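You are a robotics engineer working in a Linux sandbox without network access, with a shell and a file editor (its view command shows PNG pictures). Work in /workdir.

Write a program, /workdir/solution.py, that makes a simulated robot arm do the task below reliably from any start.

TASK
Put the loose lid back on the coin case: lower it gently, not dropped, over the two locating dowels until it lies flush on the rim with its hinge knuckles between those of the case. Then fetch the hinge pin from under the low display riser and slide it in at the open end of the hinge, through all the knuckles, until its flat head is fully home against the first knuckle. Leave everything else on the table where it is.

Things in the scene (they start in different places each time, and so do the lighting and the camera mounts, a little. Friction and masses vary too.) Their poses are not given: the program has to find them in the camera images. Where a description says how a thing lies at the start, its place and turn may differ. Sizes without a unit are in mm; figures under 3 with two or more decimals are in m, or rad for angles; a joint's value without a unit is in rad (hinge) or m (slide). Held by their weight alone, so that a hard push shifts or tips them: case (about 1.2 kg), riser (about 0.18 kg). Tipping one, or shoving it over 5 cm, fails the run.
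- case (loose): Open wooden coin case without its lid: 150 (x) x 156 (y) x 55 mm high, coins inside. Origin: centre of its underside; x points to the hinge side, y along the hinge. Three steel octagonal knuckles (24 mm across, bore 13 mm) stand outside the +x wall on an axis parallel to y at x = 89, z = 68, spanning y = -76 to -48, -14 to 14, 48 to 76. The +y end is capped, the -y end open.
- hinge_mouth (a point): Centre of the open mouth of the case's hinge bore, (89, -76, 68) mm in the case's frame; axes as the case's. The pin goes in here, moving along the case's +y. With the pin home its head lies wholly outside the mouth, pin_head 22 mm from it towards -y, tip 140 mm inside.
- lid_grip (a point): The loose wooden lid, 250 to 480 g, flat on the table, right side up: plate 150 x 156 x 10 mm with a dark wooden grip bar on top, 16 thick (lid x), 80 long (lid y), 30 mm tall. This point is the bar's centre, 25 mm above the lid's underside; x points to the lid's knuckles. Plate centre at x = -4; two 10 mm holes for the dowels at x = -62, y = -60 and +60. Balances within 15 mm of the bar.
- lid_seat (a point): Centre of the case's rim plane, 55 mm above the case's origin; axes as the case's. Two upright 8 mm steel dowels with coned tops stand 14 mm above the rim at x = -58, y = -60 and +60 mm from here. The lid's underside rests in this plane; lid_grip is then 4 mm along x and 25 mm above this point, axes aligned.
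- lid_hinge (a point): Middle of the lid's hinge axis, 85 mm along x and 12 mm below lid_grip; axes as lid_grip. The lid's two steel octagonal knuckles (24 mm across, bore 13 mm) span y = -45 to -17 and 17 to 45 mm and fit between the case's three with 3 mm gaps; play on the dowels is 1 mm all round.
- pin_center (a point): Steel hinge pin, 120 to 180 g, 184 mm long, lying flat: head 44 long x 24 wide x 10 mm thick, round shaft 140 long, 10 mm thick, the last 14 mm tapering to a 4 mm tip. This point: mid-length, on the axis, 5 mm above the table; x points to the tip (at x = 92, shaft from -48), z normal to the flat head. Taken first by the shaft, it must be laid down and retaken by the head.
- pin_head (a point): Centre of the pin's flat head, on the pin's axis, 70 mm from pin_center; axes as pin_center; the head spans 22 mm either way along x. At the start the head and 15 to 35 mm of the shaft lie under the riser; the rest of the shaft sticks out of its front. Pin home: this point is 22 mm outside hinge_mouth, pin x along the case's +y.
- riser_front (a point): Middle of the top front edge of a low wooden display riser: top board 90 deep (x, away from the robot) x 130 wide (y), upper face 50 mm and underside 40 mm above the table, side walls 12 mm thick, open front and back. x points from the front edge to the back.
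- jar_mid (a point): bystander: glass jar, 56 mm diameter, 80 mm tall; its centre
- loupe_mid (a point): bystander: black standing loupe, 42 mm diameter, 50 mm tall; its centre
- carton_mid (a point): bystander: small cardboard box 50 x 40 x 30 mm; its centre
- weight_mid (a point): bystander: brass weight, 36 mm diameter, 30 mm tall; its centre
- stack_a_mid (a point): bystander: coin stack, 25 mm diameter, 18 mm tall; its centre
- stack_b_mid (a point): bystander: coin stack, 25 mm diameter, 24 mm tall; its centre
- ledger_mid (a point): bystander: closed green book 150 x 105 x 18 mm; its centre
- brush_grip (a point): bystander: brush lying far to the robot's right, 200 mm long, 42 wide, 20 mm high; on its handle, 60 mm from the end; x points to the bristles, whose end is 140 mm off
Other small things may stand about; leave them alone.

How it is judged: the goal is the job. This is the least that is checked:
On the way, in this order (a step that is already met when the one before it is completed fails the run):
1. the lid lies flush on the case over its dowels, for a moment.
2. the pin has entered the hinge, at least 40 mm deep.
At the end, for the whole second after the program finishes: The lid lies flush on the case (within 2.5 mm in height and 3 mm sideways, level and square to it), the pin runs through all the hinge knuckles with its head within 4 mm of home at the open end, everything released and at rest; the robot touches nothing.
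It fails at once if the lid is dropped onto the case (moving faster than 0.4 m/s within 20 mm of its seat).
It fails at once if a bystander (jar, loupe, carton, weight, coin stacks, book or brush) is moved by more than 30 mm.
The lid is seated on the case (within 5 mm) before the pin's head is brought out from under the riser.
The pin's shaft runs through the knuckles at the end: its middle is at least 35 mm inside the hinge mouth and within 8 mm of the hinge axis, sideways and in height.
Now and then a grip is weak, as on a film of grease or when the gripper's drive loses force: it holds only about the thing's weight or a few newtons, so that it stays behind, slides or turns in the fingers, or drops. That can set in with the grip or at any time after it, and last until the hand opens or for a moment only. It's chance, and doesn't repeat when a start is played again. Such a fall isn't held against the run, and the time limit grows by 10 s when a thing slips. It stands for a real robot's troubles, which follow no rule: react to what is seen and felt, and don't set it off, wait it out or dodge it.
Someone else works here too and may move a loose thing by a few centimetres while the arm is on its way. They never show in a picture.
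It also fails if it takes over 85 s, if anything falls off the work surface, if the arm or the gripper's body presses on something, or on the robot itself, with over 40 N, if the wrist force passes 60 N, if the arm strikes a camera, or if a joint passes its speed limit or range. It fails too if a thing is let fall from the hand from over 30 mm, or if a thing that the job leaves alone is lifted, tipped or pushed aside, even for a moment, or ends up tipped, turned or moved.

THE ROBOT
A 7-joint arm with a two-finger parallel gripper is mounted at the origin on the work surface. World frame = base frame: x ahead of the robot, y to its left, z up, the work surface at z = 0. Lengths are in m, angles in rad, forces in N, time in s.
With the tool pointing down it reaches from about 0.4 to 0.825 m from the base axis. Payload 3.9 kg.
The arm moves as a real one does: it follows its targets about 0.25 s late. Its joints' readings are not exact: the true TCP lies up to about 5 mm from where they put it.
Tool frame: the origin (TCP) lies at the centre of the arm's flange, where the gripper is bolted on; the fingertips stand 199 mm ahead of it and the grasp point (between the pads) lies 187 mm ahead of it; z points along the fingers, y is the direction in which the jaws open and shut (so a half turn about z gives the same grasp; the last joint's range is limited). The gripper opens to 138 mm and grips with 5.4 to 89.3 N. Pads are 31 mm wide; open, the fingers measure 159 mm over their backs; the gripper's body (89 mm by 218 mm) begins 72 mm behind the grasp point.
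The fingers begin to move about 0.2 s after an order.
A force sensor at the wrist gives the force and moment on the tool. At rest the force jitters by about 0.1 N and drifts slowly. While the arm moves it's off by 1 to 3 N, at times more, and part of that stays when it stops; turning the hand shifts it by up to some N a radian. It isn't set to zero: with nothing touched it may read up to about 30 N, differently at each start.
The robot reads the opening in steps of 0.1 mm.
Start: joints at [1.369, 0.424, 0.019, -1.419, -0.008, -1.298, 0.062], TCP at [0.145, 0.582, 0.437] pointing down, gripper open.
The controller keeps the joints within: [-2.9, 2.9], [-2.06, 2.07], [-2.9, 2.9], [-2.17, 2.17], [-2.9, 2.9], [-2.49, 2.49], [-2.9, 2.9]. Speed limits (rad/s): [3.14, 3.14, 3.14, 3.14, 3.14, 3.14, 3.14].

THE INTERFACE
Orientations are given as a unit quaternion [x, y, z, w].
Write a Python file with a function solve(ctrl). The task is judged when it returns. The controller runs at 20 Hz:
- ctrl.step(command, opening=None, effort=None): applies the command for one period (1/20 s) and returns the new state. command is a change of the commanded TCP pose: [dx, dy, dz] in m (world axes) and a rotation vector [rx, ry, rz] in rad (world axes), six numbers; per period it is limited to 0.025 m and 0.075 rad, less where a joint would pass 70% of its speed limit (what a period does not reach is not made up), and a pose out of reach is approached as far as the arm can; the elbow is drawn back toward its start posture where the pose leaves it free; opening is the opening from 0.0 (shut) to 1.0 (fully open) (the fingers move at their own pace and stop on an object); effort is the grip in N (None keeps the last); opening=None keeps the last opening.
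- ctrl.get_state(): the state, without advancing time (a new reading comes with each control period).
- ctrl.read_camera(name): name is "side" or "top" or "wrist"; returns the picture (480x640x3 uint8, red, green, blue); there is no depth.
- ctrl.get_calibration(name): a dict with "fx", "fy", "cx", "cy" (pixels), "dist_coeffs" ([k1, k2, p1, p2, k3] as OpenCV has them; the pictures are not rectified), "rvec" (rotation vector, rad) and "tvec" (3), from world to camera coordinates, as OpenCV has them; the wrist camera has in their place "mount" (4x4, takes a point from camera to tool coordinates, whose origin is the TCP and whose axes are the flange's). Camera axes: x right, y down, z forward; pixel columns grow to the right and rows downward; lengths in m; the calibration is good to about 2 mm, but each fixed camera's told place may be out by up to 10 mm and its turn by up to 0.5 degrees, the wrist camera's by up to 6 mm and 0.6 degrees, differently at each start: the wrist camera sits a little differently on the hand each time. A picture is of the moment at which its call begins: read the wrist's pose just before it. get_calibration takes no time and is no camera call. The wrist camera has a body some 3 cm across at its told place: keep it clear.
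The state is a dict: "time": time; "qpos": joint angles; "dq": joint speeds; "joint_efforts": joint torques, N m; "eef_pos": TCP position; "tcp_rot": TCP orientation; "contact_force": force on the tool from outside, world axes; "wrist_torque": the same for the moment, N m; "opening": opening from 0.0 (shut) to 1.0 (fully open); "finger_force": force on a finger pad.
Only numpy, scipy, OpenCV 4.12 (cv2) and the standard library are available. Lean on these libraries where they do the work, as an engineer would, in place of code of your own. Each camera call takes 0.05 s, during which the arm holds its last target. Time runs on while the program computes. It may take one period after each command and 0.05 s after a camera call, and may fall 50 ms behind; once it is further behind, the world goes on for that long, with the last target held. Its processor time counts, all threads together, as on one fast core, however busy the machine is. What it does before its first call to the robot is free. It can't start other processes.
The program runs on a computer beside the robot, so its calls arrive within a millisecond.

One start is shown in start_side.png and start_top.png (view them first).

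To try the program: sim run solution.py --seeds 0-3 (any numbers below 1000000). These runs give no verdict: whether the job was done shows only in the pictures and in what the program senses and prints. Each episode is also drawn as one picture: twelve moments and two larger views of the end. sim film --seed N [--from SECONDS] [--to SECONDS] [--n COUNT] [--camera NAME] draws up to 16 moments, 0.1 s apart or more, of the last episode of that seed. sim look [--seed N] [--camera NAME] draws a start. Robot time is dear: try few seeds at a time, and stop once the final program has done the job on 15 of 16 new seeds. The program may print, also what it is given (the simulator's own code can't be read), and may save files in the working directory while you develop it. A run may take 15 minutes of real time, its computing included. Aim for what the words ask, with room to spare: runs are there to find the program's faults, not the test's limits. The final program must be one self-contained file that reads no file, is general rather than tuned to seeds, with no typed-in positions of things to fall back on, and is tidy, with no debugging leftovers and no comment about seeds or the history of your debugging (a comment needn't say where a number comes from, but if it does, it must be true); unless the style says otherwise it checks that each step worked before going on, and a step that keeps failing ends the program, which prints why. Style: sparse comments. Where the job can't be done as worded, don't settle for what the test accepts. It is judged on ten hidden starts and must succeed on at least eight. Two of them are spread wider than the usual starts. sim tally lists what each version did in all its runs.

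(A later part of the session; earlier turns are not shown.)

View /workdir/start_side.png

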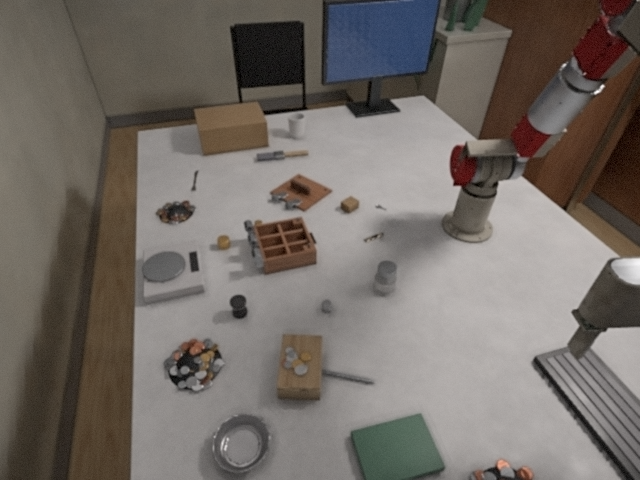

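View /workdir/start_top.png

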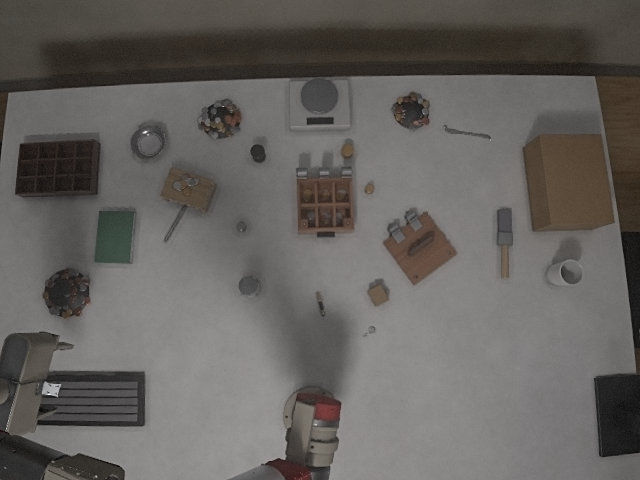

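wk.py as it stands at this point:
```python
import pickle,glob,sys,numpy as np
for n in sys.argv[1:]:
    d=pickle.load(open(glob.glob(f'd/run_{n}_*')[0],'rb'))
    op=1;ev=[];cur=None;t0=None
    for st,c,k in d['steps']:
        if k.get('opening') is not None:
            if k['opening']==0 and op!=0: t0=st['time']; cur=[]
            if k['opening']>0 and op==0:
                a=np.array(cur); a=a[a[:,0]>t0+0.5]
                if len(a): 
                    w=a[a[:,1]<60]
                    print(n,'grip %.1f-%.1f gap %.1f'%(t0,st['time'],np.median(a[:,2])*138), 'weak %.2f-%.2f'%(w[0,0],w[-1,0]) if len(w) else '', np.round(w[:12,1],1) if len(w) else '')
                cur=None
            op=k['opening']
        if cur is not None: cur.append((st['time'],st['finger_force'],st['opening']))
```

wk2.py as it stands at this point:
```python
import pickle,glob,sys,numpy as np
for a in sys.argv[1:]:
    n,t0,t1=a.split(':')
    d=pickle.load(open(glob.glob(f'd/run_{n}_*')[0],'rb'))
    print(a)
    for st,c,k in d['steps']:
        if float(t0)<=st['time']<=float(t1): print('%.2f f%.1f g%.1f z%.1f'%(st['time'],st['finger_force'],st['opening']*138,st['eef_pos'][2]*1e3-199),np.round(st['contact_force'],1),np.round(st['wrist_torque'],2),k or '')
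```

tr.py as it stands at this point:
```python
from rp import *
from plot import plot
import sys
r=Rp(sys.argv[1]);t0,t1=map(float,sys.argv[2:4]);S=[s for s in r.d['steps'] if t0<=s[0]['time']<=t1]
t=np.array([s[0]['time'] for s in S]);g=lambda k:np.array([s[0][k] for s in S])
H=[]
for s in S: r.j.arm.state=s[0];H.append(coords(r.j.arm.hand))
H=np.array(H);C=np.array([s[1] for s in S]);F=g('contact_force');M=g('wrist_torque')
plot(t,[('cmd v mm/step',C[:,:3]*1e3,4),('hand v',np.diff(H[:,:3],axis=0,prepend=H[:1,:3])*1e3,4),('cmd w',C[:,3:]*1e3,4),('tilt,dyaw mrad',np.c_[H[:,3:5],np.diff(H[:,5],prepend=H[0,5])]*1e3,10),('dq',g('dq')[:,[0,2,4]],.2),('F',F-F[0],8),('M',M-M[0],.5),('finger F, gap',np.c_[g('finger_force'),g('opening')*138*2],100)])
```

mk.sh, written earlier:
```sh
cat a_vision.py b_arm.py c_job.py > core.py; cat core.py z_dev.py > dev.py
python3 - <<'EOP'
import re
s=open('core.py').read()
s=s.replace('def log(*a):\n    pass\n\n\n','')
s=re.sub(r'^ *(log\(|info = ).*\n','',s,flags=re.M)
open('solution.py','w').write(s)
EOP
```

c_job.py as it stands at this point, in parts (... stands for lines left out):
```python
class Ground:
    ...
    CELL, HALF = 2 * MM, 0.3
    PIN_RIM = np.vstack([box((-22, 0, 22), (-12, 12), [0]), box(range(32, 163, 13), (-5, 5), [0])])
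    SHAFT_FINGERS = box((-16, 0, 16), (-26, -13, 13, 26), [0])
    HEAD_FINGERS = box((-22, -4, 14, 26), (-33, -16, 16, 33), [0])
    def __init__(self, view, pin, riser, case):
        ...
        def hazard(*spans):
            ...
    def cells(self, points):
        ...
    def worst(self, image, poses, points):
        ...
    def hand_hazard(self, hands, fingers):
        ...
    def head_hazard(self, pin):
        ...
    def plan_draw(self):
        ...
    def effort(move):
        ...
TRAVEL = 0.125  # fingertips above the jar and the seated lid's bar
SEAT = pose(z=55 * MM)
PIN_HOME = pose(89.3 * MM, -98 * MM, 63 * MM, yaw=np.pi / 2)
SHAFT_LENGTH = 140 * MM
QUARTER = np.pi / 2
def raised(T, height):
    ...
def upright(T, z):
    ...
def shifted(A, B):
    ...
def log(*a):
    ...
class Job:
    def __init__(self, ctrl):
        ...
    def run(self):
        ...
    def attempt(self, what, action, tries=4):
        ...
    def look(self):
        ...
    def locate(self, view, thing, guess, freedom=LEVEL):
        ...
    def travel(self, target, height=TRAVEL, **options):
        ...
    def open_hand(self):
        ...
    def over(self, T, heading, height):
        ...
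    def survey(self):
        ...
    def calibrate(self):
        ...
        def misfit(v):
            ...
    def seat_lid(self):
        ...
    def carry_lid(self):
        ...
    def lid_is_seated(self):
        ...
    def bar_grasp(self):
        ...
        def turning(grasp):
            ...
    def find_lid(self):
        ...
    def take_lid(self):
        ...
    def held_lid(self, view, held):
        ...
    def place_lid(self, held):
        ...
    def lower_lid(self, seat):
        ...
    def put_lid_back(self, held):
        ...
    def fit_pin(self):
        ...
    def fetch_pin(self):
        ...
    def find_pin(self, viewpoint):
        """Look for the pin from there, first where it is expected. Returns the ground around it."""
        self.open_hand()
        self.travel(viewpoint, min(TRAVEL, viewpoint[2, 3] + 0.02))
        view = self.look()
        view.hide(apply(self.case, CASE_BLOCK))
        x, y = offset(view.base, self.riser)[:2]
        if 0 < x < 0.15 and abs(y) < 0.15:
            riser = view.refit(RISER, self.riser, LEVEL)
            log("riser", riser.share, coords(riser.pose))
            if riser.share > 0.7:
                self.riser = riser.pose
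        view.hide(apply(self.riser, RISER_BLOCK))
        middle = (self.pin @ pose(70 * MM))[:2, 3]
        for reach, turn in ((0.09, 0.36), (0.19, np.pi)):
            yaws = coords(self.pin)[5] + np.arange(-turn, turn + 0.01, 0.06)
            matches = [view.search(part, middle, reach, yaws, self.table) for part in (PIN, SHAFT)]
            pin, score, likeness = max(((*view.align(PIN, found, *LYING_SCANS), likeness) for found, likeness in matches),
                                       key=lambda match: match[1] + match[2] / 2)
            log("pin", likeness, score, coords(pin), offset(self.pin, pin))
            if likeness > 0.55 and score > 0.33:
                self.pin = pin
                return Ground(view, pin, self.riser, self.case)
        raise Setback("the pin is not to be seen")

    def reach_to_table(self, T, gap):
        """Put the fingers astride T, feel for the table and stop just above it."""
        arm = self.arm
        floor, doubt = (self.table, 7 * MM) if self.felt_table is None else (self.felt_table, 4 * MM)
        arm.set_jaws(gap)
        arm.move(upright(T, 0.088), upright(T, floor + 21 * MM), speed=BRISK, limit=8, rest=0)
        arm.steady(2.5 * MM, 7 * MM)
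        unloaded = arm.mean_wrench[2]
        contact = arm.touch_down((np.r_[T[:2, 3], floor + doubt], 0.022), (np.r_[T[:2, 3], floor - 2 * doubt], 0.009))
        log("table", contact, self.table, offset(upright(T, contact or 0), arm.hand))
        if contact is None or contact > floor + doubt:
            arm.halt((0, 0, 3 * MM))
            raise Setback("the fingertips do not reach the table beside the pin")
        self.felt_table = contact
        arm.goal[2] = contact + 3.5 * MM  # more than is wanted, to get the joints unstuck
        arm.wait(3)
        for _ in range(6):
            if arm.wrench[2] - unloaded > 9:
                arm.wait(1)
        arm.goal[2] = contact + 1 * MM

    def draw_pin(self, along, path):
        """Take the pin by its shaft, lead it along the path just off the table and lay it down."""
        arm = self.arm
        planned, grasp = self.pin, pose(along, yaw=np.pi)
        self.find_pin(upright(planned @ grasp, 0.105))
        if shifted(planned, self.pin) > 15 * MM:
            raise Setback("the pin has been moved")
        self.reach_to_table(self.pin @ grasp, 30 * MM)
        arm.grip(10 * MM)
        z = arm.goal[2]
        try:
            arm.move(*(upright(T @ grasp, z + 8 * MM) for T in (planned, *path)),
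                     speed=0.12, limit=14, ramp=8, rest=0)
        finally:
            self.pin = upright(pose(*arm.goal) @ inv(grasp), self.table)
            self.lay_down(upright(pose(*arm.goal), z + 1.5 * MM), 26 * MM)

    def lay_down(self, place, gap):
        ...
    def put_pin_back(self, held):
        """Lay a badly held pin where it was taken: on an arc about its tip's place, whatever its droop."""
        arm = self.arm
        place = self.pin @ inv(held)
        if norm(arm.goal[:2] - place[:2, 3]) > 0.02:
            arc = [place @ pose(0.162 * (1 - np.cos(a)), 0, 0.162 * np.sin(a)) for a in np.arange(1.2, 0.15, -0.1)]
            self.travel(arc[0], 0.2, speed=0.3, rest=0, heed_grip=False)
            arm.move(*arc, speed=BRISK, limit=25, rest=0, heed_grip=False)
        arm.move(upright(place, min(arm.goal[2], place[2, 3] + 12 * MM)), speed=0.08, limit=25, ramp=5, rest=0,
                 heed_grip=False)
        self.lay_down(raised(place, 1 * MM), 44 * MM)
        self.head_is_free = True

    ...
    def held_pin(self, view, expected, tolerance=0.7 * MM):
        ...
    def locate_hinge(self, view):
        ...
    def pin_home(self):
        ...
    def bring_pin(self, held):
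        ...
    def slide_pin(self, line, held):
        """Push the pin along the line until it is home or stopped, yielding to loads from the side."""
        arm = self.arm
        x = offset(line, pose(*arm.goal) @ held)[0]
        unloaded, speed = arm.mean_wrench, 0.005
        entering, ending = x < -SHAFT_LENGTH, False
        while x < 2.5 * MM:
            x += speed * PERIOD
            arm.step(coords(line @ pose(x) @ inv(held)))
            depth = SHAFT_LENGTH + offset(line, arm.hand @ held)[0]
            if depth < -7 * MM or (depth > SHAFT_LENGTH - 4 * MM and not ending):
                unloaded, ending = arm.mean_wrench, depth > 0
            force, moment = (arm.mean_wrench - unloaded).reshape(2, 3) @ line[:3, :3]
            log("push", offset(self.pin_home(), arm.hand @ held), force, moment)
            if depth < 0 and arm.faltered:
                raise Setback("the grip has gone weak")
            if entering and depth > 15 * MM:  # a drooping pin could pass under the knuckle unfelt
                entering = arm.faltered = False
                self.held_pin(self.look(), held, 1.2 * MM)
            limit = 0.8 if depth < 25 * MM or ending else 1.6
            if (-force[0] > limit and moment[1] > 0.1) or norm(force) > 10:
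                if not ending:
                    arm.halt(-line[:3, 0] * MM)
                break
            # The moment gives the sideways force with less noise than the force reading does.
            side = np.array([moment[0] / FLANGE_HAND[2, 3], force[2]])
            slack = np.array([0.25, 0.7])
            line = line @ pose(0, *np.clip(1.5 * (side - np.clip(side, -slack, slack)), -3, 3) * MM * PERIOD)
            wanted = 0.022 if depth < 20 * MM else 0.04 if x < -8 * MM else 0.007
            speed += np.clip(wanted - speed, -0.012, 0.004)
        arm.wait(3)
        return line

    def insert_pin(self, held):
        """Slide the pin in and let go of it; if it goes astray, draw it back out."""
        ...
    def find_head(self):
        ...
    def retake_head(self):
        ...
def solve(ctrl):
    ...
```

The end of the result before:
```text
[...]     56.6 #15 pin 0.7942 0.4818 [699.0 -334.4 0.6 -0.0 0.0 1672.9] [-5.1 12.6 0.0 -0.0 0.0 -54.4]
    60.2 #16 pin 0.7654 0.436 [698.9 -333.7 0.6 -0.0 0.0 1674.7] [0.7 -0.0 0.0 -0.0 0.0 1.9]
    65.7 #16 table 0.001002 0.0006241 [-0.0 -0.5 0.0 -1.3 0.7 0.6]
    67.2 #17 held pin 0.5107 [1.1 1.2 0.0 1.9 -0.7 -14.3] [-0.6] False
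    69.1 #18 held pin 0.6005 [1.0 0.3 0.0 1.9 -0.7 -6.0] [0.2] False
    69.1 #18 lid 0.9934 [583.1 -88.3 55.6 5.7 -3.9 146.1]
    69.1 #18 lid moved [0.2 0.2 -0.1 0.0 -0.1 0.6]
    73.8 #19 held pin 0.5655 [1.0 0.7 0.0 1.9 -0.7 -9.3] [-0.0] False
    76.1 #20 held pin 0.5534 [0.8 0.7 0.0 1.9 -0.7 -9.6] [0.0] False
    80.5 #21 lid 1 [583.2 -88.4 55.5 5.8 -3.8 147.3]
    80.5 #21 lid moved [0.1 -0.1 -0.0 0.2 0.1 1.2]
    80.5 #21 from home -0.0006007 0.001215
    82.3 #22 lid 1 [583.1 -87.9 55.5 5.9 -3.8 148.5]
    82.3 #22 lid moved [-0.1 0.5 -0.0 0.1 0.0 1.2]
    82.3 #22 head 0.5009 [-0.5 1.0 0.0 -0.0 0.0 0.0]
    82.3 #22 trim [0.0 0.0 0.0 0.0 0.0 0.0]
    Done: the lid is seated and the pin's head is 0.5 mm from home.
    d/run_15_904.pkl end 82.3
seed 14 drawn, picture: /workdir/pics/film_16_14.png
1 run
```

```bash
cd /workdir && python3 wk.py 14 15; python3 wk2.py 14:41.4:44.2 | cut -c1-130; python3 wk2.py 14:29.6:30.6 | cut -c1-130; python3 tr.py 14 36 42
```

View /workdir/m2.png

```text
14 grip 10.9-18.9 gap 15.8  
14 grip 27.7-30.2 gap 8.9 weak 29.49-30.19 [59.9 13.3  9.9  9.5  9.5  9.5  9.5  9.5  9.5  9.5  9.5  9.5]
14 grip 42.0-43.3 gap 23.8 weak 42.58-43.23 [34.9 34.8 34.8 34.8 34.8 34.8 34.8 34.8 34.8 35.  34.9 34.8]
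14 grip 57.2-59.6 gap 23.5  
14 grip 70.3-82.5 gap 23.5  
15 grip 11.5-23.0 gap 15.8  
15 grip 32.4-35.2 gap 8.7  
15 grip 43.6-52.5 gap 23.5  
15 grip 52.7-53.4 gap 0.4 weak 53.22-53.32 [0. 0. 0.]
15 grip 66.2-80.5 gap 23.5  
14:41.4:44.2
41.42 f0.0 g44.0 z0.9 [ 4.2 -1.4 -7.5] [ 0.1  -0.09  0.09] 
41.48 f0.4 g44.0 z0.8 [ 4.7 -1.4 -6.6] [ 0.04 -0.07  0.09] 
41.52 f1.4 g44.0 z0.8 [ 4.9 -1.8 -5.4] [ 0.09 -0.08  0.07] 
41.58 f2.7 g44.0 z0.8 [ 4.7 -1.8 -2.9] [ 0.08 -0.09  0.1 ] 
41.62 f3.3 g44.0 z0.7 [ 4.9 -1.8 -1.8] [ 0.09 -0.13  0.08] 
41.67 f3.7 g44.0 z0.7 [ 5.  -1.7 -1.5] [ 0.09 -0.11  0.08] 
41.73 f3.7 g44.0 z0.7 [ 4.9 -1.7 -1.6] [ 0.09 -0.14  0.08] {'opening': 0.2899852733903436, 'effort': 80.0}
41.77 f3.7 g44.0 z0.8 [ 5.2 -1.6 -1.8] [ 0.08 -0.16  0.08] {'opening': 0.26099976614396675, 'effort': 80.0}
41.83 f3.5 g44.0 z0.8 [ 5.6 -1.3 -2.2] [ 0.14 -0.28  0.09] {'opening': 0.23201425889758992, 'effort': 80.0}
41.88 f3.4 g44.0 z0.8 [ 5.8 -1.2 -2.4] [ 0.17 -0.32  0.08] {'opening': 0.20302875165121315, 'effort': 80.0}
41.92 f3.1 g41.5 z0.7 [ 4.8 -1.7 -3. ] [ 0.14 -0.23  0.08] {'opening': 0.17404324440483634, 'effort': 80.0}
41.98 f3.4 g38.1 z0.7 [ 4.6 -1.7 -2.5] [ 0.22 -0.21  0.03] {'opening': 0.14505773715845954, 'effort': 80.0}
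42.02 f3.4 g34.3 z0.7 [ 5.2 -1.5 -2.4] [ 0.2  -0.22  0.06] {'opening': 0.0, 'effort': 80.0}
42.08 f3.3 g30.5 z0.7 [ 5.2 -1.1 -2.8] [ 0.22 -0.21  0.05] {'opening': 0.0, 'effort': 80.0}
42.12 f3.5 g26.4 z0.7 [ 5.1 -1.3 -2.6] [ 0.23 -0.23  0.06] {'opening': 0.0, 'effort': 80.0}
42.17 f80.1 g23.7 z0.7 [ 5.5 -1.  -1.9] [ 0.3  -0.32  0.06] {'opening': 0.0, 'effort': 80.0}
42.23 f79.1 g23.7 z0.8 [ 6.1 -0.8 -4.1] [ 0.32 -0.37  0.1 ] {'opening': 0.0, 'effort': 80.0}
42.27 f79.2 g23.7 z0.8 [ 6.4 -0.6 -4.2] [ 0.35 -0.43  0.1 ] {'opening': 0.0, 'effort': 80.0}
42.33 f53.9 g23.7 z0.8 [ 5.3 -1.3 -3.8] [ 0.18 -0.26  0.09] 
42.38 f37.4 g23.8 z0.8 [ 4.3 -1.7 -2.4] [ 0.17 -0.08  0.07] 
42.42 f35.1 g23.8 z0.8 [ 5.  -1.6 -3.4] [ 0.22 -0.22  0.09] 
42.48 f34.9 g23.8 z0.8 [ 5.2 -1.3 -3.3] [ 0.27 -0.25  0.09] 
42.52 f34.9 g23.8 z0.8 [ 4.9 -1.7 -3. ] [ 0.27 -0.24  0.08] 
42.58 f34.9 g23.8 z0.8 [ 5.1 -1.  -3. ] [ 0.3  -0.24  0.07] 
42.62 f34.8 g23.8 z0.8 [ 5.1 -1.3 -2.9] [ 0.28 -0.25  0.07] 
42.67 f34.8 g23.8 z0.8 [ 5.3 -0.9 -3.1] [ 0.3  -0.26  0.07] 
42.73 f34.8 g23.8 z0.8 [ 5.2 -1.  -3.2] [ 0.29 -0.26  0.07] 
42.77 f34.8 g23.8 z0.9 [ 5.1 -1.2 -3. ] [ 0.28 -0.27  0.07] 
42.83 f34.8 g23.8 z0.9 [ 5.4 -1.5 -3.4] [ 0.27 -0.26  0.08] 
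42.88 f34.8 g23.8 z0.9 [ 5.2 -1.4 -3.5] [ 0.26 -0.26  0.1 ] 
42.92 f34.8 g23.8 z0.9 [ 5.  -1.5 -3.7] [ 0.25 -0.25  0.08] 
42.98 f34.8 g23.8 z0.9 [ 5.2 -1.4 -3.7] [ 0.27 -0.24  0.09] 
43.02 f35.0 g23.8 z0.9 [ 4.5 -1.7 -3.3] [ 0.17 -0.11  0.09] 
43.08 f34.9 g23.8 z0.9 [ 4.5 -1.7 -3.1] [ 0.18 -0.08  0.08] 
43.12 f34.8 g23.8 z0.9 [ 4.6 -1.7 -3.2] [ 0.19 -0.08  0.1 ] 
43.17 f34.7 g23.8 z0.9 [ 4.6 -1.6 -3.7] [ 0.18 -0.1   0.11] 
43.23 f34.7 g23.8 z0.9 [ 4.5 -1.8 -4.1] [ 0.2  -0.08  0.1 ] 
43.27 f34.8 g23.8 z0.9 [ 4.5 -1.8 -4.2] [ 0.21 -0.07  0.09] {'opening': 0.3188405797101449, 'effort': 80.0}
43.33 f34.8 g23.8 z0.9 [ 4.5 -1.6 -4.3] [ 0.19 -0.07  0.1 ] 
43.38 f34.8 g23.8 z0.9 [ 4.6 -1.7 -4.5] [ 0.19 -0.07  0.11] 
43.42 f34.8 g23.8 z0.9 [ 4.5 -1.7 -4.5] [ 0.2  -0.07  0.07] 
43.48 f4.6 g29.8 z0.9 [-0.6 -8.2  0.7] [-1.11  0.91  0.22] 
43.52 f9.5 g38.5 z1.1 [ -9.7 -12.2   9.5] [-1.56  2.78  0.33] 
43.58 f11.7 g41.9 z1.2 [-12.1 -13.6  14.3] [-1.94  3.22  0.35] 
43.62 f11.5 g43.2 z1.3 [-11.6 -14.3  13.9] [-2.06  3.18  0.35] 
43.67 f10.4 g43.6 z1.3 [-10.  -13.6  11.8] [-1.95  2.85  0.31] 
43.73 f9.0 g43.7 z1.3 [ -7.6 -11.1   8.9] [-1.52  2.36  0.28] 
43.77 f7.8 g43.7 z1.4 [-5.  -9.4  6.5] [-1.21  1.8   0.23] 
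43.83 f7.4 g43.9 z1.4 [-2.7 -8.   5.8] [-0.92  1.26  0.19] 
43.88 f7.9 g43.9 z1.3 [-1.8 -6.4  7.1] [-0.61  1.06  0.18] 
43.92 f7.9 g43.9 z1.3 [-0.8 -5.1  6.8] [-0.29  0.86  0.19] 
43.98 f7.6 g43.9 z1.3 [ 0.7 -5.   6. ] [-0.24  0.54  0.14] 
44.02 f5.3 g43.9 z1.4 [ 2.2 -3.4  1.5] [-0.02  0.24  0.13] 
44.08 f1.6 g44.0 z1.5 [ 4.8 -2.4 -5.7] [ 0.01 -0.22  0.09] 
44.12 f0.0 g44.0 z1.8 [  4.1  -1.8 -10.3] [ 0.13 -0.12  0.08] 
44.17 f0.0 g44.0 z4.9 [  4.8  -2.  -10.9] [ 0.18 -0.24  0.07] 
14:29.6:30.6
29.64 f9.5 g9.7 z10.3 [ 4.7 -1.6 -9.6] [-0.2  -0.08 -0.09] 
29.69 f9.5 g9.7 z10.3 [ 5.7 -1.  -9.4] [-0.23 -0.08 -0.09] 
29.74 f9.5 g9.7 z10.2 [ 5.4 -1.5 -9.4] [-0.25 -0.06 -0.09] 
29.79 f9.5 g9.7 z10.0 [ 5.5 -1.3 -9.1] [-0.22 -0.07 -0.09] 
29.84 f9.5 g9.7 z9.5 [  5.   -1.5 -10.3] [-0.22 -0.08 -0.09] 
29.89 f9.5 g9.7 z8.9 [  2.5   0.9 -10.4] [ 0.06  0.19 -0.07] 
29.94 f9.5 g9.7 z8.7 [  4.3  -1.1 -10.3] [-0.16  0.02 -0.05] 
29.99 f9.5 g9.7 z8.5 [  4.3  -0.9 -10.4] [-0.2  -0.04 -0.08] 
30.04 f9.5 g9.7 z8.3 [ 5.  -0.6 -9.7] [-0.18 -0.05 -0.07] 
30.09 f9.5 g9.7 z8.1 [ 4.6 -1.5 -9.5] [-0.19 -0.04 -0.07] 
30.14 f9.5 g9.7 z8.0 [ 4.4 -1.6 -9.7] [-0.2  -0.02 -0.07] 
30.19 f9.5 g9.7 z7.9 [  4.5  -1.4 -10. ] [-0.21 -0.04 -0.08] 
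30.24 f9.5 g9.7 z7.9 [ 4.5 -1.5 -9.9] [-0.19 -0.02 -0.07] {'opening': 0.18840579710144928, 'effort': 80.0}
30.29 f9.5 g9.7 z7.8 [ 4.4 -1.7 -9.5] [-0.21 -0.02 -0.08] 
30.34 f9.5 g9.7 z7.3 [ 4.7 -1.2 -9.7] [-0.17 -0.05 -0.07] 
30.39 f9.5 g9.7 z6.6 [  4.7  -1.5 -10.2] [-0.18 -0.05 -0.07] 
30.44 f0.0 g15.5 z6.1 [ 4.5 -1.6 -9.3] [-0.2  -0.04 -0.08] 
30.49 f0.0 g22.3 z5.6 [ 4.7 -0.9 -9.5] [-0.2  -0.07 -0.08] 
30.54 f0.0 g24.8 z5.0 [ 4.9 -1.6 -9.3] [-0.22 -0.06 -0.1 ] 
30.59 f0.0 g25.6 z4.7 [ 4.9 -0.9 -9.5] [-0.21 -0.07 -0.1 ]
```

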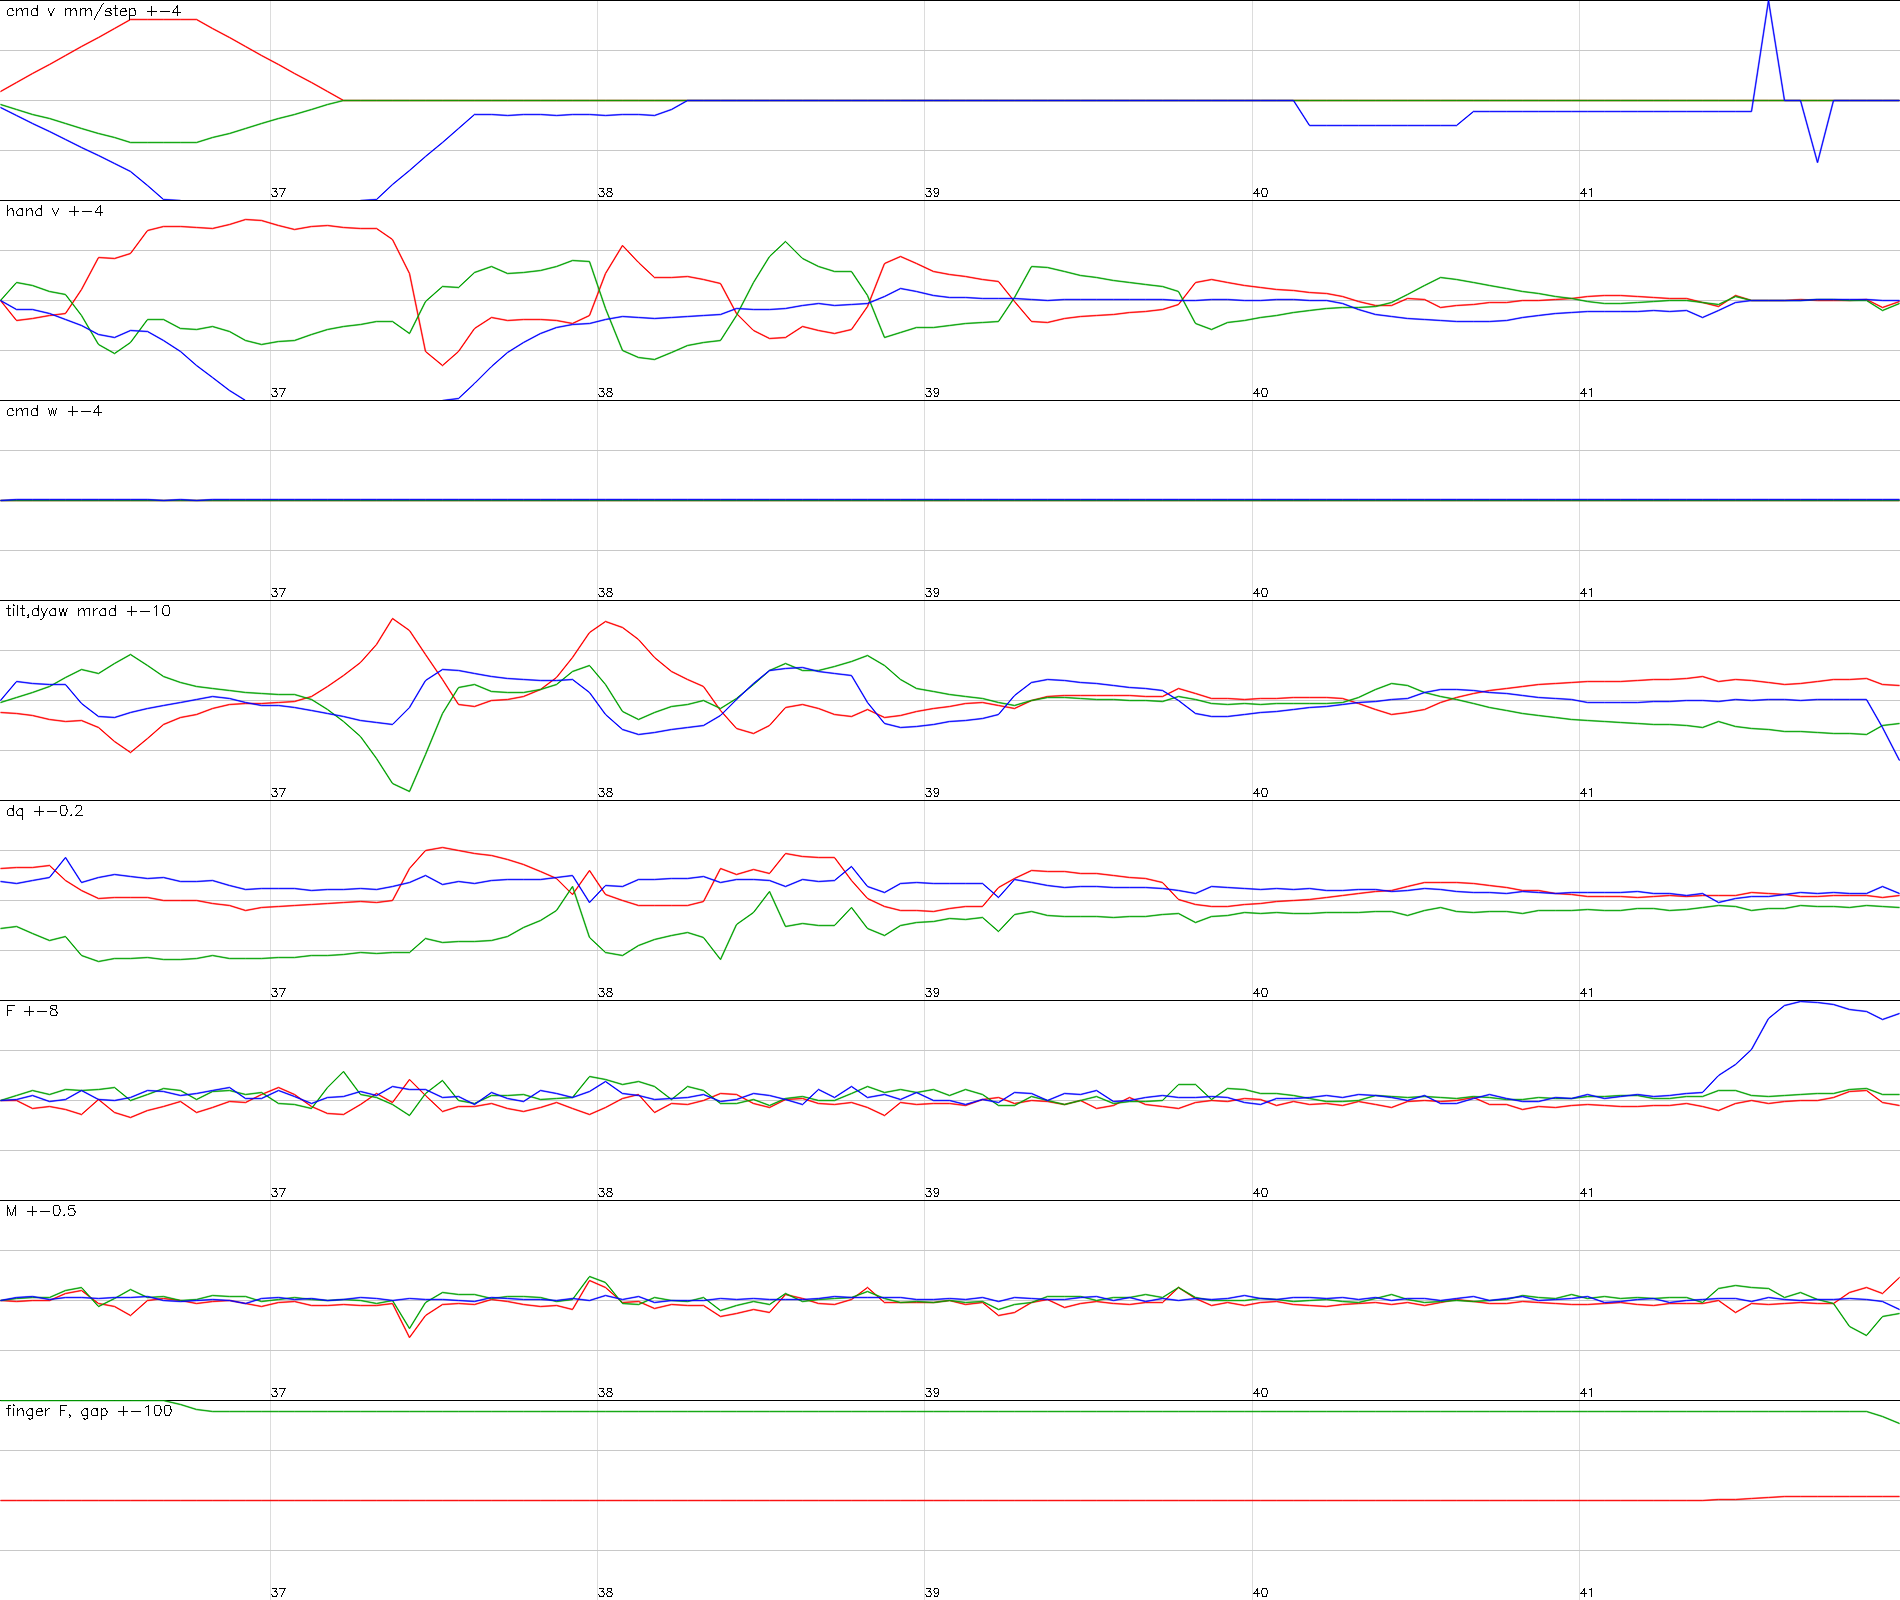

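```bash
cd /workdir && python3 - <<'EOF'
def edit(f):
    global s,name; name=f; s=open(f).read()
def save(): open(name,'w').write(s)
def sub(a,b):
    global s
    assert s.count(a)==1,(a,s.count(a)); s=s.replace(a,b)
edit('c_job.py')
sub('''        arm.wait(3)
        for _ in range(6):
            if arm.wrench[2] - unloaded > 9:
                arm.wait(1)
        arm.goal[2] = contact + 1 * MM
''','''        for _ in range(10):
            arm.wait(1)
            if arm.wrench[2] - unloaded < 2.5:
                break
        arm.goal[2] = contact + 1.5 * MM
''')
sub('arm.steady(2.5 * MM, 7 * MM)','arm.steady(3.5 * MM, 7 * MM)')
sub('''        arm.move(upright(place, min(arm.goal[2], place[2, 3] + 12 * MM)), speed=0.08, limit=25, ramp=5, rest=0,
                 heed_grip=False)
        self.lay_down(raised(place, 1 * MM), 44 * MM)
''','''        arm.move(raised(place, 10 * MM), speed=0.08, limit=25, ramp=5, rest=0, heed_grip=False)
        self.lay_down(raised(place, 2 * MM), 44 * MM)
''')
sub('''            pin, score, likeness = max(((*view.align(PIN, found, *LYING_SCANS), likeness) for found, likeness in matches),
                                       key=lambda match: match[1] + match[2] / 2)
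''','''            aligned = [(*view.align(PIN, found, *LYING_SCANS), likeness) for found, likeness in matches]
            pin, score, likeness = max(aligned, key=lambda match: match[1] + match[2] / 2)
''')
sub('z + 8 * MM) for T','z + 7 * MM) for T')
sub('z + 1.5 * MM), 26','z + 1 * MM), 26')
save()
EOF
sh mk.sh; sim tally | tail -6; sim run dev.py --seeds 100-103
```

```text
version 7, dev.py: 3 runs, on seeds 2-4; peak wrist force 13 N, highest fall 1 mm, largest shift of a thing to be left alone 0 mm
version 8, inj_12.py: 1 runs, on seeds 25; peak wrist force 14 N, highest fall 38 mm, largest shift of a thing to be left alone 0 mm
version 9, inj_13.py: 1 runs, on seeds 58; peak wrist force 16 N, highest fall 1 mm, largest shift of a thing to be left alone 34 mm
version 10, inj_15.py: 1 runs, on seeds 14; peak wrist force 16 N, highest fall 31 mm, largest shift of a thing to be left alone 0 mm
version 11, inj_14.py: 1 runs, on seeds 52; peak wrist force 29 N, highest fall 94 mm, largest shift of a thing to be left alone 22 mm
The program as it stands hasn't run.
seed 100: ran (66.67 s, 1.12 s of it while the program computed)
  peaks (forces smoothed over 0.04 s; joint_speed as a share of its limit): {'wrist_N': 14.02, 'joint_speed': 0.61}
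  printed:
    0.0 #0 lid 1 [579.3 235.1 0.0 -0.0 -0.0 1455.7]
    0.0 #0 case 1 [435.8 -50.4 0.0 -0.0 -0.0 -182.3]
    0.0 #0 riser 1 [527.5 -402.6 0.0 -0.0 -0.0 -433.5]
    3.0 #1 case 1 [440.2 -38.3 1.2 0.2 -0.2 -182.5]
    5.0 #2 case 1 [435.8 -33.9 0.9 0.1 -0.1 -184.9]
    6.8 #3 case 1 [438.6 -29.2 1.0 0.0 0.1 -184.0]
    6.8 #3 calibration 0.2056 [1.8 -4.2 -0.7 1.1 -5.5 -8.3] [2.6 -3.7 0.6 3.8 -0.7 6.7]
    8.6 #4 lid 1 [583.5 254.3 0.3 4.9 -5.6 1454.3] [90.1 308.4 -56.6 2.0 -3.9 1631.5]
    9.8 #5 lid 0.9919 [583.6 253.5 0.5 0.1 0.1 1450.6]
    12.4 #6 held lid 1 [0.2 0.3 0.0 1.0 3.6 1.9] [0.1 -0.4 -18.5 -0.2 0.0 1572.1]
    14.6 #7 held lid 0.7805 [-0.1 -0.0 -0.1 -3.2 2.2 -0.6] [0.1 -0.5 -18.6 -0.3 -0.2 1571.3]
    14.6 #7 case 1 [439.7 -33.8 0.6 3.6 -1.4 -179.5]
    16.2 #7 settled [-0.5 -0.0 43.5 0.1 0.5 -2.0]
    19.3 #7 contact -0.0003881 [-0.3 -0.9 -0.4 2.3 -0.1 2.0]
    21.0 #8 lid 1 [438.9 -33.2 55.3 0.2 -6.0 -176.0] [-0.9 0.7 -0.3 -2.5 -5.2 3.5]
    22.9 #9 riser 1 [534.6 -386.0 -1.1 -0.1 -0.0 -428.8]
    22.9 #9 pin 0.698 0.4841 [544.0 -378.6 0.6 -0.0 0.0 -3374.7] [-2.9 -28.7 0.6 -0.0 -0.0 200.4]
    22.9 #9 draw 0.095 1.281 0.12 0.03 0.15 0.4 0.04364
    24.6 #10 riser 1 [534.1 -386.8 -2.0 0.0 -0.1 -430.6]
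    24.6 #10 pin 0.7851 0.499 [544.0 -379.1 0.6 -0.0 0.0 -3377.2] [-0.0 0.5 0.0 -0.0 0.0 -2.5]
    27.9 #10 table 0.0006025 0.000616 [-0.2 0.2 0.0 0.1 -0.0 -0.0]
    35.7 #11 pin 0.7482 0.4284 [420.5 -381.5 0.6 -0.0 0.0 -3220.4] [-0.3 1.4 0.0 -0.0 0.0 4.3]
    39.0 #11 table 0.0005766 0.000616 [0.2 -0.2 0.0 -0.3 -0.6 0.1]
    41.0 #12 held pin 0.5189 [2.9 -0.7 0.1 -0.7 3.1 -18.4] [-2.9] False
    45.8 #13 held pin 0.6355 [3.1 -0.7 0.1 -0.7 3.1 -15.8] [0.3] False
    45.8 #13 lid 0.9935 [438.9 -33.3 55.3 3.2 10.3 -174.8]
    45.8 #13 lid moved [0.1 -0.1 0.0 0.1 16.6 1.2]
    48.5 #14 held pin 0.6213 [3.1 -0.7 0.1 -0.7 3.1 -16.3] [-0.1] False
    50.7 #15 held pin 0.5515 [3.1 -0.8 0.1 -0.7 3.1 -14.6] [0.1] False
    55.0 #16 lid 0.9342 [439.5 -34.1 55.3 3.1 10.2 -176.2]
    55.0 #16 lid moved [0.7 -0.7 0.0 -0.1 -0.2 -1.4]
    55.0 #16 from home 0.000279 0.0005107
    56.9 #17 lid 1 [438.6 -32.0 55.3 3.1 10.1 -165.2]
    56.9 #17 lid moved [-1.2 2.0 0.0 -0.0 -0.1 10.9]
    56.9 #17 head 0.4717 [-2.5 -0.0 0.0 -0.0 0.0 0.0]
    56.9 s, fitting the pin: the pin's head is 2 mm short of home
    57.8 #18 lid 1 [438.9 -32.0 55.3 3.1 9.7 -165.7]
    57.8 #18 lid moved [0.3 0.0 0.0 0.0 -0.4 -0.5]
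    57.8 #18 head 0.4704 [-2.0 0.0 0.0 -0.0 0.0 0.0]
    63.4 #19 lid 0.8947 [439.6 -32.9 55.3 3.1 9.6 -166.6]
    63.4 #19 lid moved [0.8 -0.8 0.0 -0.0 -0.1 -1.0]
    63.4 #19 from home 0.000445 0.001965
    65.2 #20 lid 1 [438.6 -31.4 55.8 3.0 9.1 -157.5]
    65.2 #20 lid moved [-1.2 1.3 0.4 -0.0 -0.5 9.2]
    65.2 #20 head 0.4669 [-0.5 -1.0 0.0 -0.0 0.0 0.0]
    65.2 #20 trim [0.0 0.0 0.0 0.0 0.0 0.0]
    Done: the lid is seated and the pin's head is 0.5 mm from home.
    d/run_19_904.pkl end 65.25
seed 101: ran (58.74 s, 0.94 s of it while the program computed)
  peaks (forces smoothed over 0.04 s; joint_speed as a share of its limit): {'wrist_N': 13.56, 'joint_speed': 0.41}
  printed:
    0.0 #0 lid 1 [445.9 373.5 0.0 0.1 0.0 -398.1]
    0.0 #0 case 1 [561.5 24.2 0.0 -0.0 -0.0 186.1]
    0.0 #0 riser 1 [545.7 -280.2 0.0 -0.0 -0.0 -229.7]
    3.3 #1 case 1 [563.0 25.4 2.5 0.1 0.0 197.9]
    5.2 #2 case 1 [558.9 26.8 2.4 -0.0 0.1 199.1]
    7.1 #3 case 1 [558.9 31.9 2.3 0.0 0.1 200.1]
    7.1 #3 calibration 0.2243 [-1.4 -2.7 0.4 4.2 1.9 4.1] [2.4 -3.3 1.1 -0.8 -1.2 -4.7]
    9.5 #4 lid 1 [444.6 380.0 0.9 5.1 -3.5 -390.8] [-47.0 367.0 -54.8 5.1 -3.2 -586.2]
    10.7 #5 lid 1 [444.5 379.8 0.8 -0.1 -0.1 -391.4]
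    13.4 #6 held lid 0.9701 [-0.6 -0.2 -0.3 -1.3 0.4 3.3] [-0.3 0.4 -18.6 0.0 0.4 -1566.5]
    15.7 #7 held lid 0.7239 [-0.2 0.1 0.0 -1.8 -0.8 -0.6] [-0.2 0.6 -18.7 -0.1 0.5 -1567.3]
    15.7 #7 case 1 [561.6 28.6 1.1 -0.5 -1.3 195.5]
    17.6 #7 settled [0.1 0.0 40.4 0.0 -0.2 -0.2]
    20.5 #7 contact -0.0005531 [0.0 1.2 -0.6 -1.8 0.2 -0.7]
    22.2 #8 lid 1 [560.4 28.8 55.7 3.6 -2.4 194.8] [-1.0 0.4 -0.4 3.8 -1.8 -0.7]
    24.6 #9 riser 1 [548.1 -276.6 -1.7 0.0 -0.0 -220.4]
    24.6 #9 pin 0.7956 0.6388 [540.2 -270.4 1.1 -0.0 0.0 -3176.5] [9.6 -8.3 1.1 -0.0 -0.0 194.8]
    24.6 #9 draw 0.085 0.3231 0.1 0 0.15 2.5 0.0005085
    26.0 #10 riser 1 [547.9 -276.9 -1.6 0.1 0.0 -220.1]
    26.0 #10 pin 0.8286 0.6292 [543.8 -271.7 1.1 -0.0 0.0 -3190.7] [-3.6 1.2 0.0 -0.0 0.0 -14.2]
    29.4 #10 table 0.0005178 0.001099 [-0.1 0.2 0.0 0.1 -0.0 -0.1]
    36.7 #11 pin 0.8375 0.5241 [437.2 -262.1 1.1 -0.0 0.0 -3014.7] [2.4 -5.1 0.0 -0.0 0.0 11.7]
    40.0 #11 table 0.0004728 0.001099 [0.1 -0.2 0.0 -0.4 -0.5 0.0]
    42.0 #12 held pin 0.6455 [1.4 0.7 0.1 -0.8 2.8 6.8] [1.5] False
    46.9 #13 held pin 0.6882 [1.0 0.8 0.1 -0.8 2.8 7.2] [0.2] False
    46.9 #13 lid 0.9937 [560.1 28.4 55.7 3.6 -2.5 194.4]
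    46.9 #13 lid moved [-0.4 -0.3 -0.0 -0.0 -0.2 -0.3]
    49.6 #14 held pin 0.668 [1.4 0.8 0.1 -0.8 2.8 7.2] [-0.1] False
    51.8 #15 held pin 0.6582 [1.4 0.7 0.1 -0.8 2.8 7.2] [-0.1] False
    55.5 #16 lid 1 [560.0 28.0 55.3 3.7 -2.5 197.7]
    55.5 #16 lid moved [-0.2 -0.3 -0.4 0.1 0.0 3.2]
    55.5 #16 from home -0.0009964 0.0001979
    57.4 #17 lid 1 [560.0 28.7 55.3 3.7 -2.3 196.7]
    57.4 #17 lid moved [0.2 0.7 0.0 0.0 0.2 -0.9]
    57.4 #17 head 0.4532 [-1.0 -2.0 0.0 -0.0 0.0 -0.0]
    57.4 #17 trim [0.0 0.0 0.0 0.0 0.0 0.0]
    Done: the lid is seated and the pin's head is 1.0 mm from home.
    d/run_17_904.pkl end 57.3917
seed 102: ran (55.02 s, 1.12 s of it while the program computed)
  peaks (forces smoothed over 0.04 s; joint_speed as a share of its limit): {'wrist_N': 10.76, 'joint_speed': 0.59}; upsets: ['lid was moved 26 mm at 7.9 s']
  printed:
    0.0 #0 lid 1 [533.6 -257.5 0.0 0.0 0.0 -657.9]
    0.0 #0 case 1 [561.2 -37.1 0.0 0.0 -0.0 -75.5]
    0.0 #0 riser 1 [675.2 243.8 0.0 -0.0 0.0 -347.8]
    3.2 #1 case 1 [552.0 -38.8 -5.2 0.2 -0.2 -72.1]
    5.2 #2 case 1 [553.6 -40.1 -5.0 -0.2 -0.3 -73.0]
    7.0 #3 case 1 [552.2 -41.8 -5.1 0.0 0.1 -72.7]
    7.0 #3 calibration 0.2291 [0.3 3.2 -2.6 2.5 -1.5 2.6] [-0.5 1.4 -1.9 0.3 -1.7 -2.6]
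    8.8 #4 lid 1 [501.3 -252.7 -2.3 5.4 5.2 -652.4] [-34.4 -215.6 -55.2 4.7 7.3 -577.1]
    10.0 #5 lid 0.7697 [501.7 -253.2 -2.1 0.2 0.1 -654.6]
    12.7 #6 held lid 0.9524 [0.2 -0.1 -0.1 -0.5 17.0 0.4] [-0.0 0.8 -17.2 -14.5 1.0 1571.1]
    14.4 #7 held lid 0.8254 [0.0 -0.1 0.0 1.1 0.1 0.7] [0.1 0.8 -17.2 -14.5 1.0 1571.9]
    14.4 #7 case 1 [551.7 -40.7 -1.9 0.2 -1.7 -75.0]
    16.2 #7 settled [0.4 0.6 42.3 0.1 0.0 -1.6]
    19.0 #7 contact 0.0009361 [-0.0 -1.6 1.0 0.9 -0.2 -0.3]
    20.6 #8 lid 1 [549.5 -40.4 53.1 5.7 3.4 -76.3] [-2.1 0.2 0.0 5.1 5.5 -1.3]
    22.5 #9 riser 1 [664.1 239.6 -4.8 -0.0 0.0 -345.2]
    22.5 #9 pin 0.743 0.579 [673.3 266.7 -1.9 -0.0 0.0 2989.9] [11.6 -20.9 -1.9 -0.0 0.0 196.0]
    22.5 #9 draw 0.1 3.673 0.13 0 -0.75 0.4 0.05681
    24.2 #10 riser 1 [664.4 239.7 -4.2 0.0 0.1 -345.7]
    24.2 #10 pin 0.7928 0.5028 [674.7 264.9 -1.9 -0.0 0.0 2976.3] [-1.7 1.6 0.0 -0.0 0.0 -13.6]
    27.2 #10 table 0.0007349 -0.001904 [-0.1 0.3 0.0 0.1 -0.2 0.2]
    34.9 #11 pin 0.846 0.4901 [545.3 282.8 -1.9 -0.0 0.0 2222.6] [-3.1 1.8 0.0 -0.0 0.0 -17.3]
    38.5 #11 table 0.0008068 -0.001904 [-0.5 1.6 0.0 4.3 -0.0 -1.0]
    40.2 #12 held pin 0.5402 [0.8 0.8 -1.3 0.4 0.2 -4.0] [0.3] False
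    42.6 #13 held pin 0.6339 [1.2 0.5 -1.3 0.4 0.2 0.5] [0.2] False
    42.6 #13 lid 1 [549.0 -40.4 52.8 5.0 -5.8 -74.8]
    42.6 #13 lid moved [-0.5 -0.1 -0.3 -0.0 -9.3 1.5]
    45.2 #14 held pin 0.4637 [1.2 0.8 -1.3 0.4 0.2 -2.2] [-0.1] False
    47.5 #15 held pin 0.4292 [1.2 0.6 -1.3 0.4 0.2 0.1] [0.1] False
    51.8 #16 lid 1 [548.4 -41.0 52.4 5.1 -5.8 -73.1]
    51.8 #16 lid moved [-0.5 -0.6 -0.4 0.1 0.0 1.7]
    51.8 #16 from home 0.0006662 0.0001323
    53.6 #17 lid 1 [548.7 -40.4 52.4 5.1 -5.6 -74.4]
    53.6 #17 lid moved [0.2 0.7 0.0 0.0 0.2 -1.3]
    53.6 #17 head 0.486 [0.5 1.0 0.0 -0.0 0.0 0.0]
    53.6 #17 trim [0.0 0.0 0.0 0.0 0.0 0.0]
    Done: the lid is seated and the pin's head is 0.5 mm from home.
    d/run_16_904.pkl end 53.6083
seed 103: ran (61.73 s, 0.83 s of it while the program computed)
  peaks (forces smoothed over 0.04 s; joint_speed as a share of its limit): {'wrist_N': 13.79, 'joint_speed': 0.51}; upsets: ['lid was moved 18 mm at 8.0 s']
  printed:
    0.0 #0 lid 1 [658.8 235.1 0.0 0.0 -0.0 2998.1]
    0.0 #0 case 1 [433.1 -66.0 0.0 0.0 0.0 141.7]
    0.0 #0 riser 1 [549.7 -317.8 0.0 -0.0 -0.0 -321.4]
    3.2 #1 case 1 [437.6 -82.9 0.0 0.1 -0.1 147.2]
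    5.1 #2 case 1 [431.9 -83.9 0.0 0.1 0.2 147.0]
    7.0 #3 case 1 [428.9 -78.1 -0.2 0.1 0.0 147.6]
    7.0 #3 calibration 0.2079 [-3.5 -2.4 -1.0 4.2 0.7 -0.0] [4.8 -2.0 0.1 0.6 -1.1 -0.1]
    8.9 #4 lid 1 [658.5 204.8 -0.5 4.1 2.4 2999.2] [263.9 248.1 -56.0 3.8 2.9 2851.7]
    10.2 #5 lid 1 [659.0 204.5 -0.4 0.0 0.1 2998.7]
    12.9 #6 held lid 0.9632 [-0.0 -0.1 0.0 -0.9 -2.7 1.2] [3.1 0.4 -17.4 -2.2 -0.5 -1574.0]
    16.5 #7 held lid 0.6691 [-0.0 0.0 0.3 -4.0 5.2 1.0] [3.2 0.5 -17.2 -1.9 -0.2 -1572.7]
    16.5 #7 case 1 [433.6 -79.7 0.1 0.8 -1.0 146.7]
    18.2 #7 settled [-0.1 0.2 42.9 0.1 -0.1 -1.2]
    21.2 #7 contact -0.0005073 [0.1 1.1 -0.5 -1.8 0.4 0.1]
    22.9 #8 lid 1 [432.6 -79.7 54.9 4.4 -5.1 147.4] [-0.9 0.2 -0.3 2.9 -4.6 0.8]
    25.4 #9 riser 1 [551.9 -334.5 -2.3 -0.1 -0.1 -318.0]
    25.4 #9 pin 0.8699 0.528 [559.9 -350.0 0.1 -0.0 0.0 -3566.3] [-17.9 27.4 0.1 -0.0 -0.0 -103.3]
    25.4 #9 draw 0.105 0.7335 0.12 0.015 0.45 1 0.0002378
    26.8 #10 riser 1 [551.9 -334.6 -2.4 -0.1 -0.0 -318.0]
    26.8 #10 pin 0.8267 0.5144 [559.0 -350.6 0.1 -0.0 0.0 -3574.9] [0.6 1.0 0.0 -0.0 0.0 -8.6]
    30.0 #10 table 0.0005964 9.138e-05 [-0.2 0.2 0.0 0.1 0.1 -0.0]
    37.8 #11 pin 0.7893 0.4967 [448.7 -317.0 0.1 -0.0 0.0 -3126.8] [-4.2 2.8 0.0 -0.0 0.0 -10.5]
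    41.1 #11 table 0.0005524 9.138e-05 [0.1 -0.2 0.0 0.1 -0.0 0.1]
    43.0 #12 held pin 0.6173 [7.5 0.3 0.1 -0.8 2.9 -25.8] [-2.8] False
    47.9 #13 held pin 0.5872 [7.3 1.0 0.1 -0.8 2.9 -31.4] [0.1] False
    47.9 #13 lid 0.9935 [432.2 -79.5 54.6 4.3 -5.2 146.0]
    47.9 #13 lid moved [-0.4 0.3 -0.3 -0.0 -0.0 -1.4]
    52.0 #14 held pin 0.4696 [7.3 0.4 0.1 -0.8 2.9 -23.7] [0.3] False
    54.2 #15 held pin 0.4765 [6.7 0.4 0.1 -0.8 2.9 -22.3] [0.3] False
    58.5 #16 lid 1 [432.6 -79.6 54.6 4.4 -5.2 146.8]
    58.5 #16 lid moved [0.4 -0.2 0.0 -0.0 -0.1 0.8]
    58.5 #16 from home -0.0001235 0.001405
    60.4 #17 lid 0.9934 [432.3 -79.3 54.6 4.3 -5.3 146.5]
    60.4 #17 lid moved [-0.2 0.3 -0.0 -0.0 -0.0 -0.3]
    60.4 #17 head 0.4195 [-1.5 -2.0 0.0 -0.0 0.0 0.0]
    60.4 #17 trim [0.0 0.0 0.0 0.0 0.0 0.0]
    Done: the lid is seated and the pin's head is 1.5 mm from home.
    d/run_18_904.pkl end 60.3833
seed 100 drawn, picture: /workdir/pics/film_20_100.png
seed 101 drawn, picture: /workdir/pics/film_20_101.png
seed 102 drawn, picture: /workdir/pics/film_20_102.png
seed 103 drawn, picture: /workdir/pics/film_20_103.png
4 run
```

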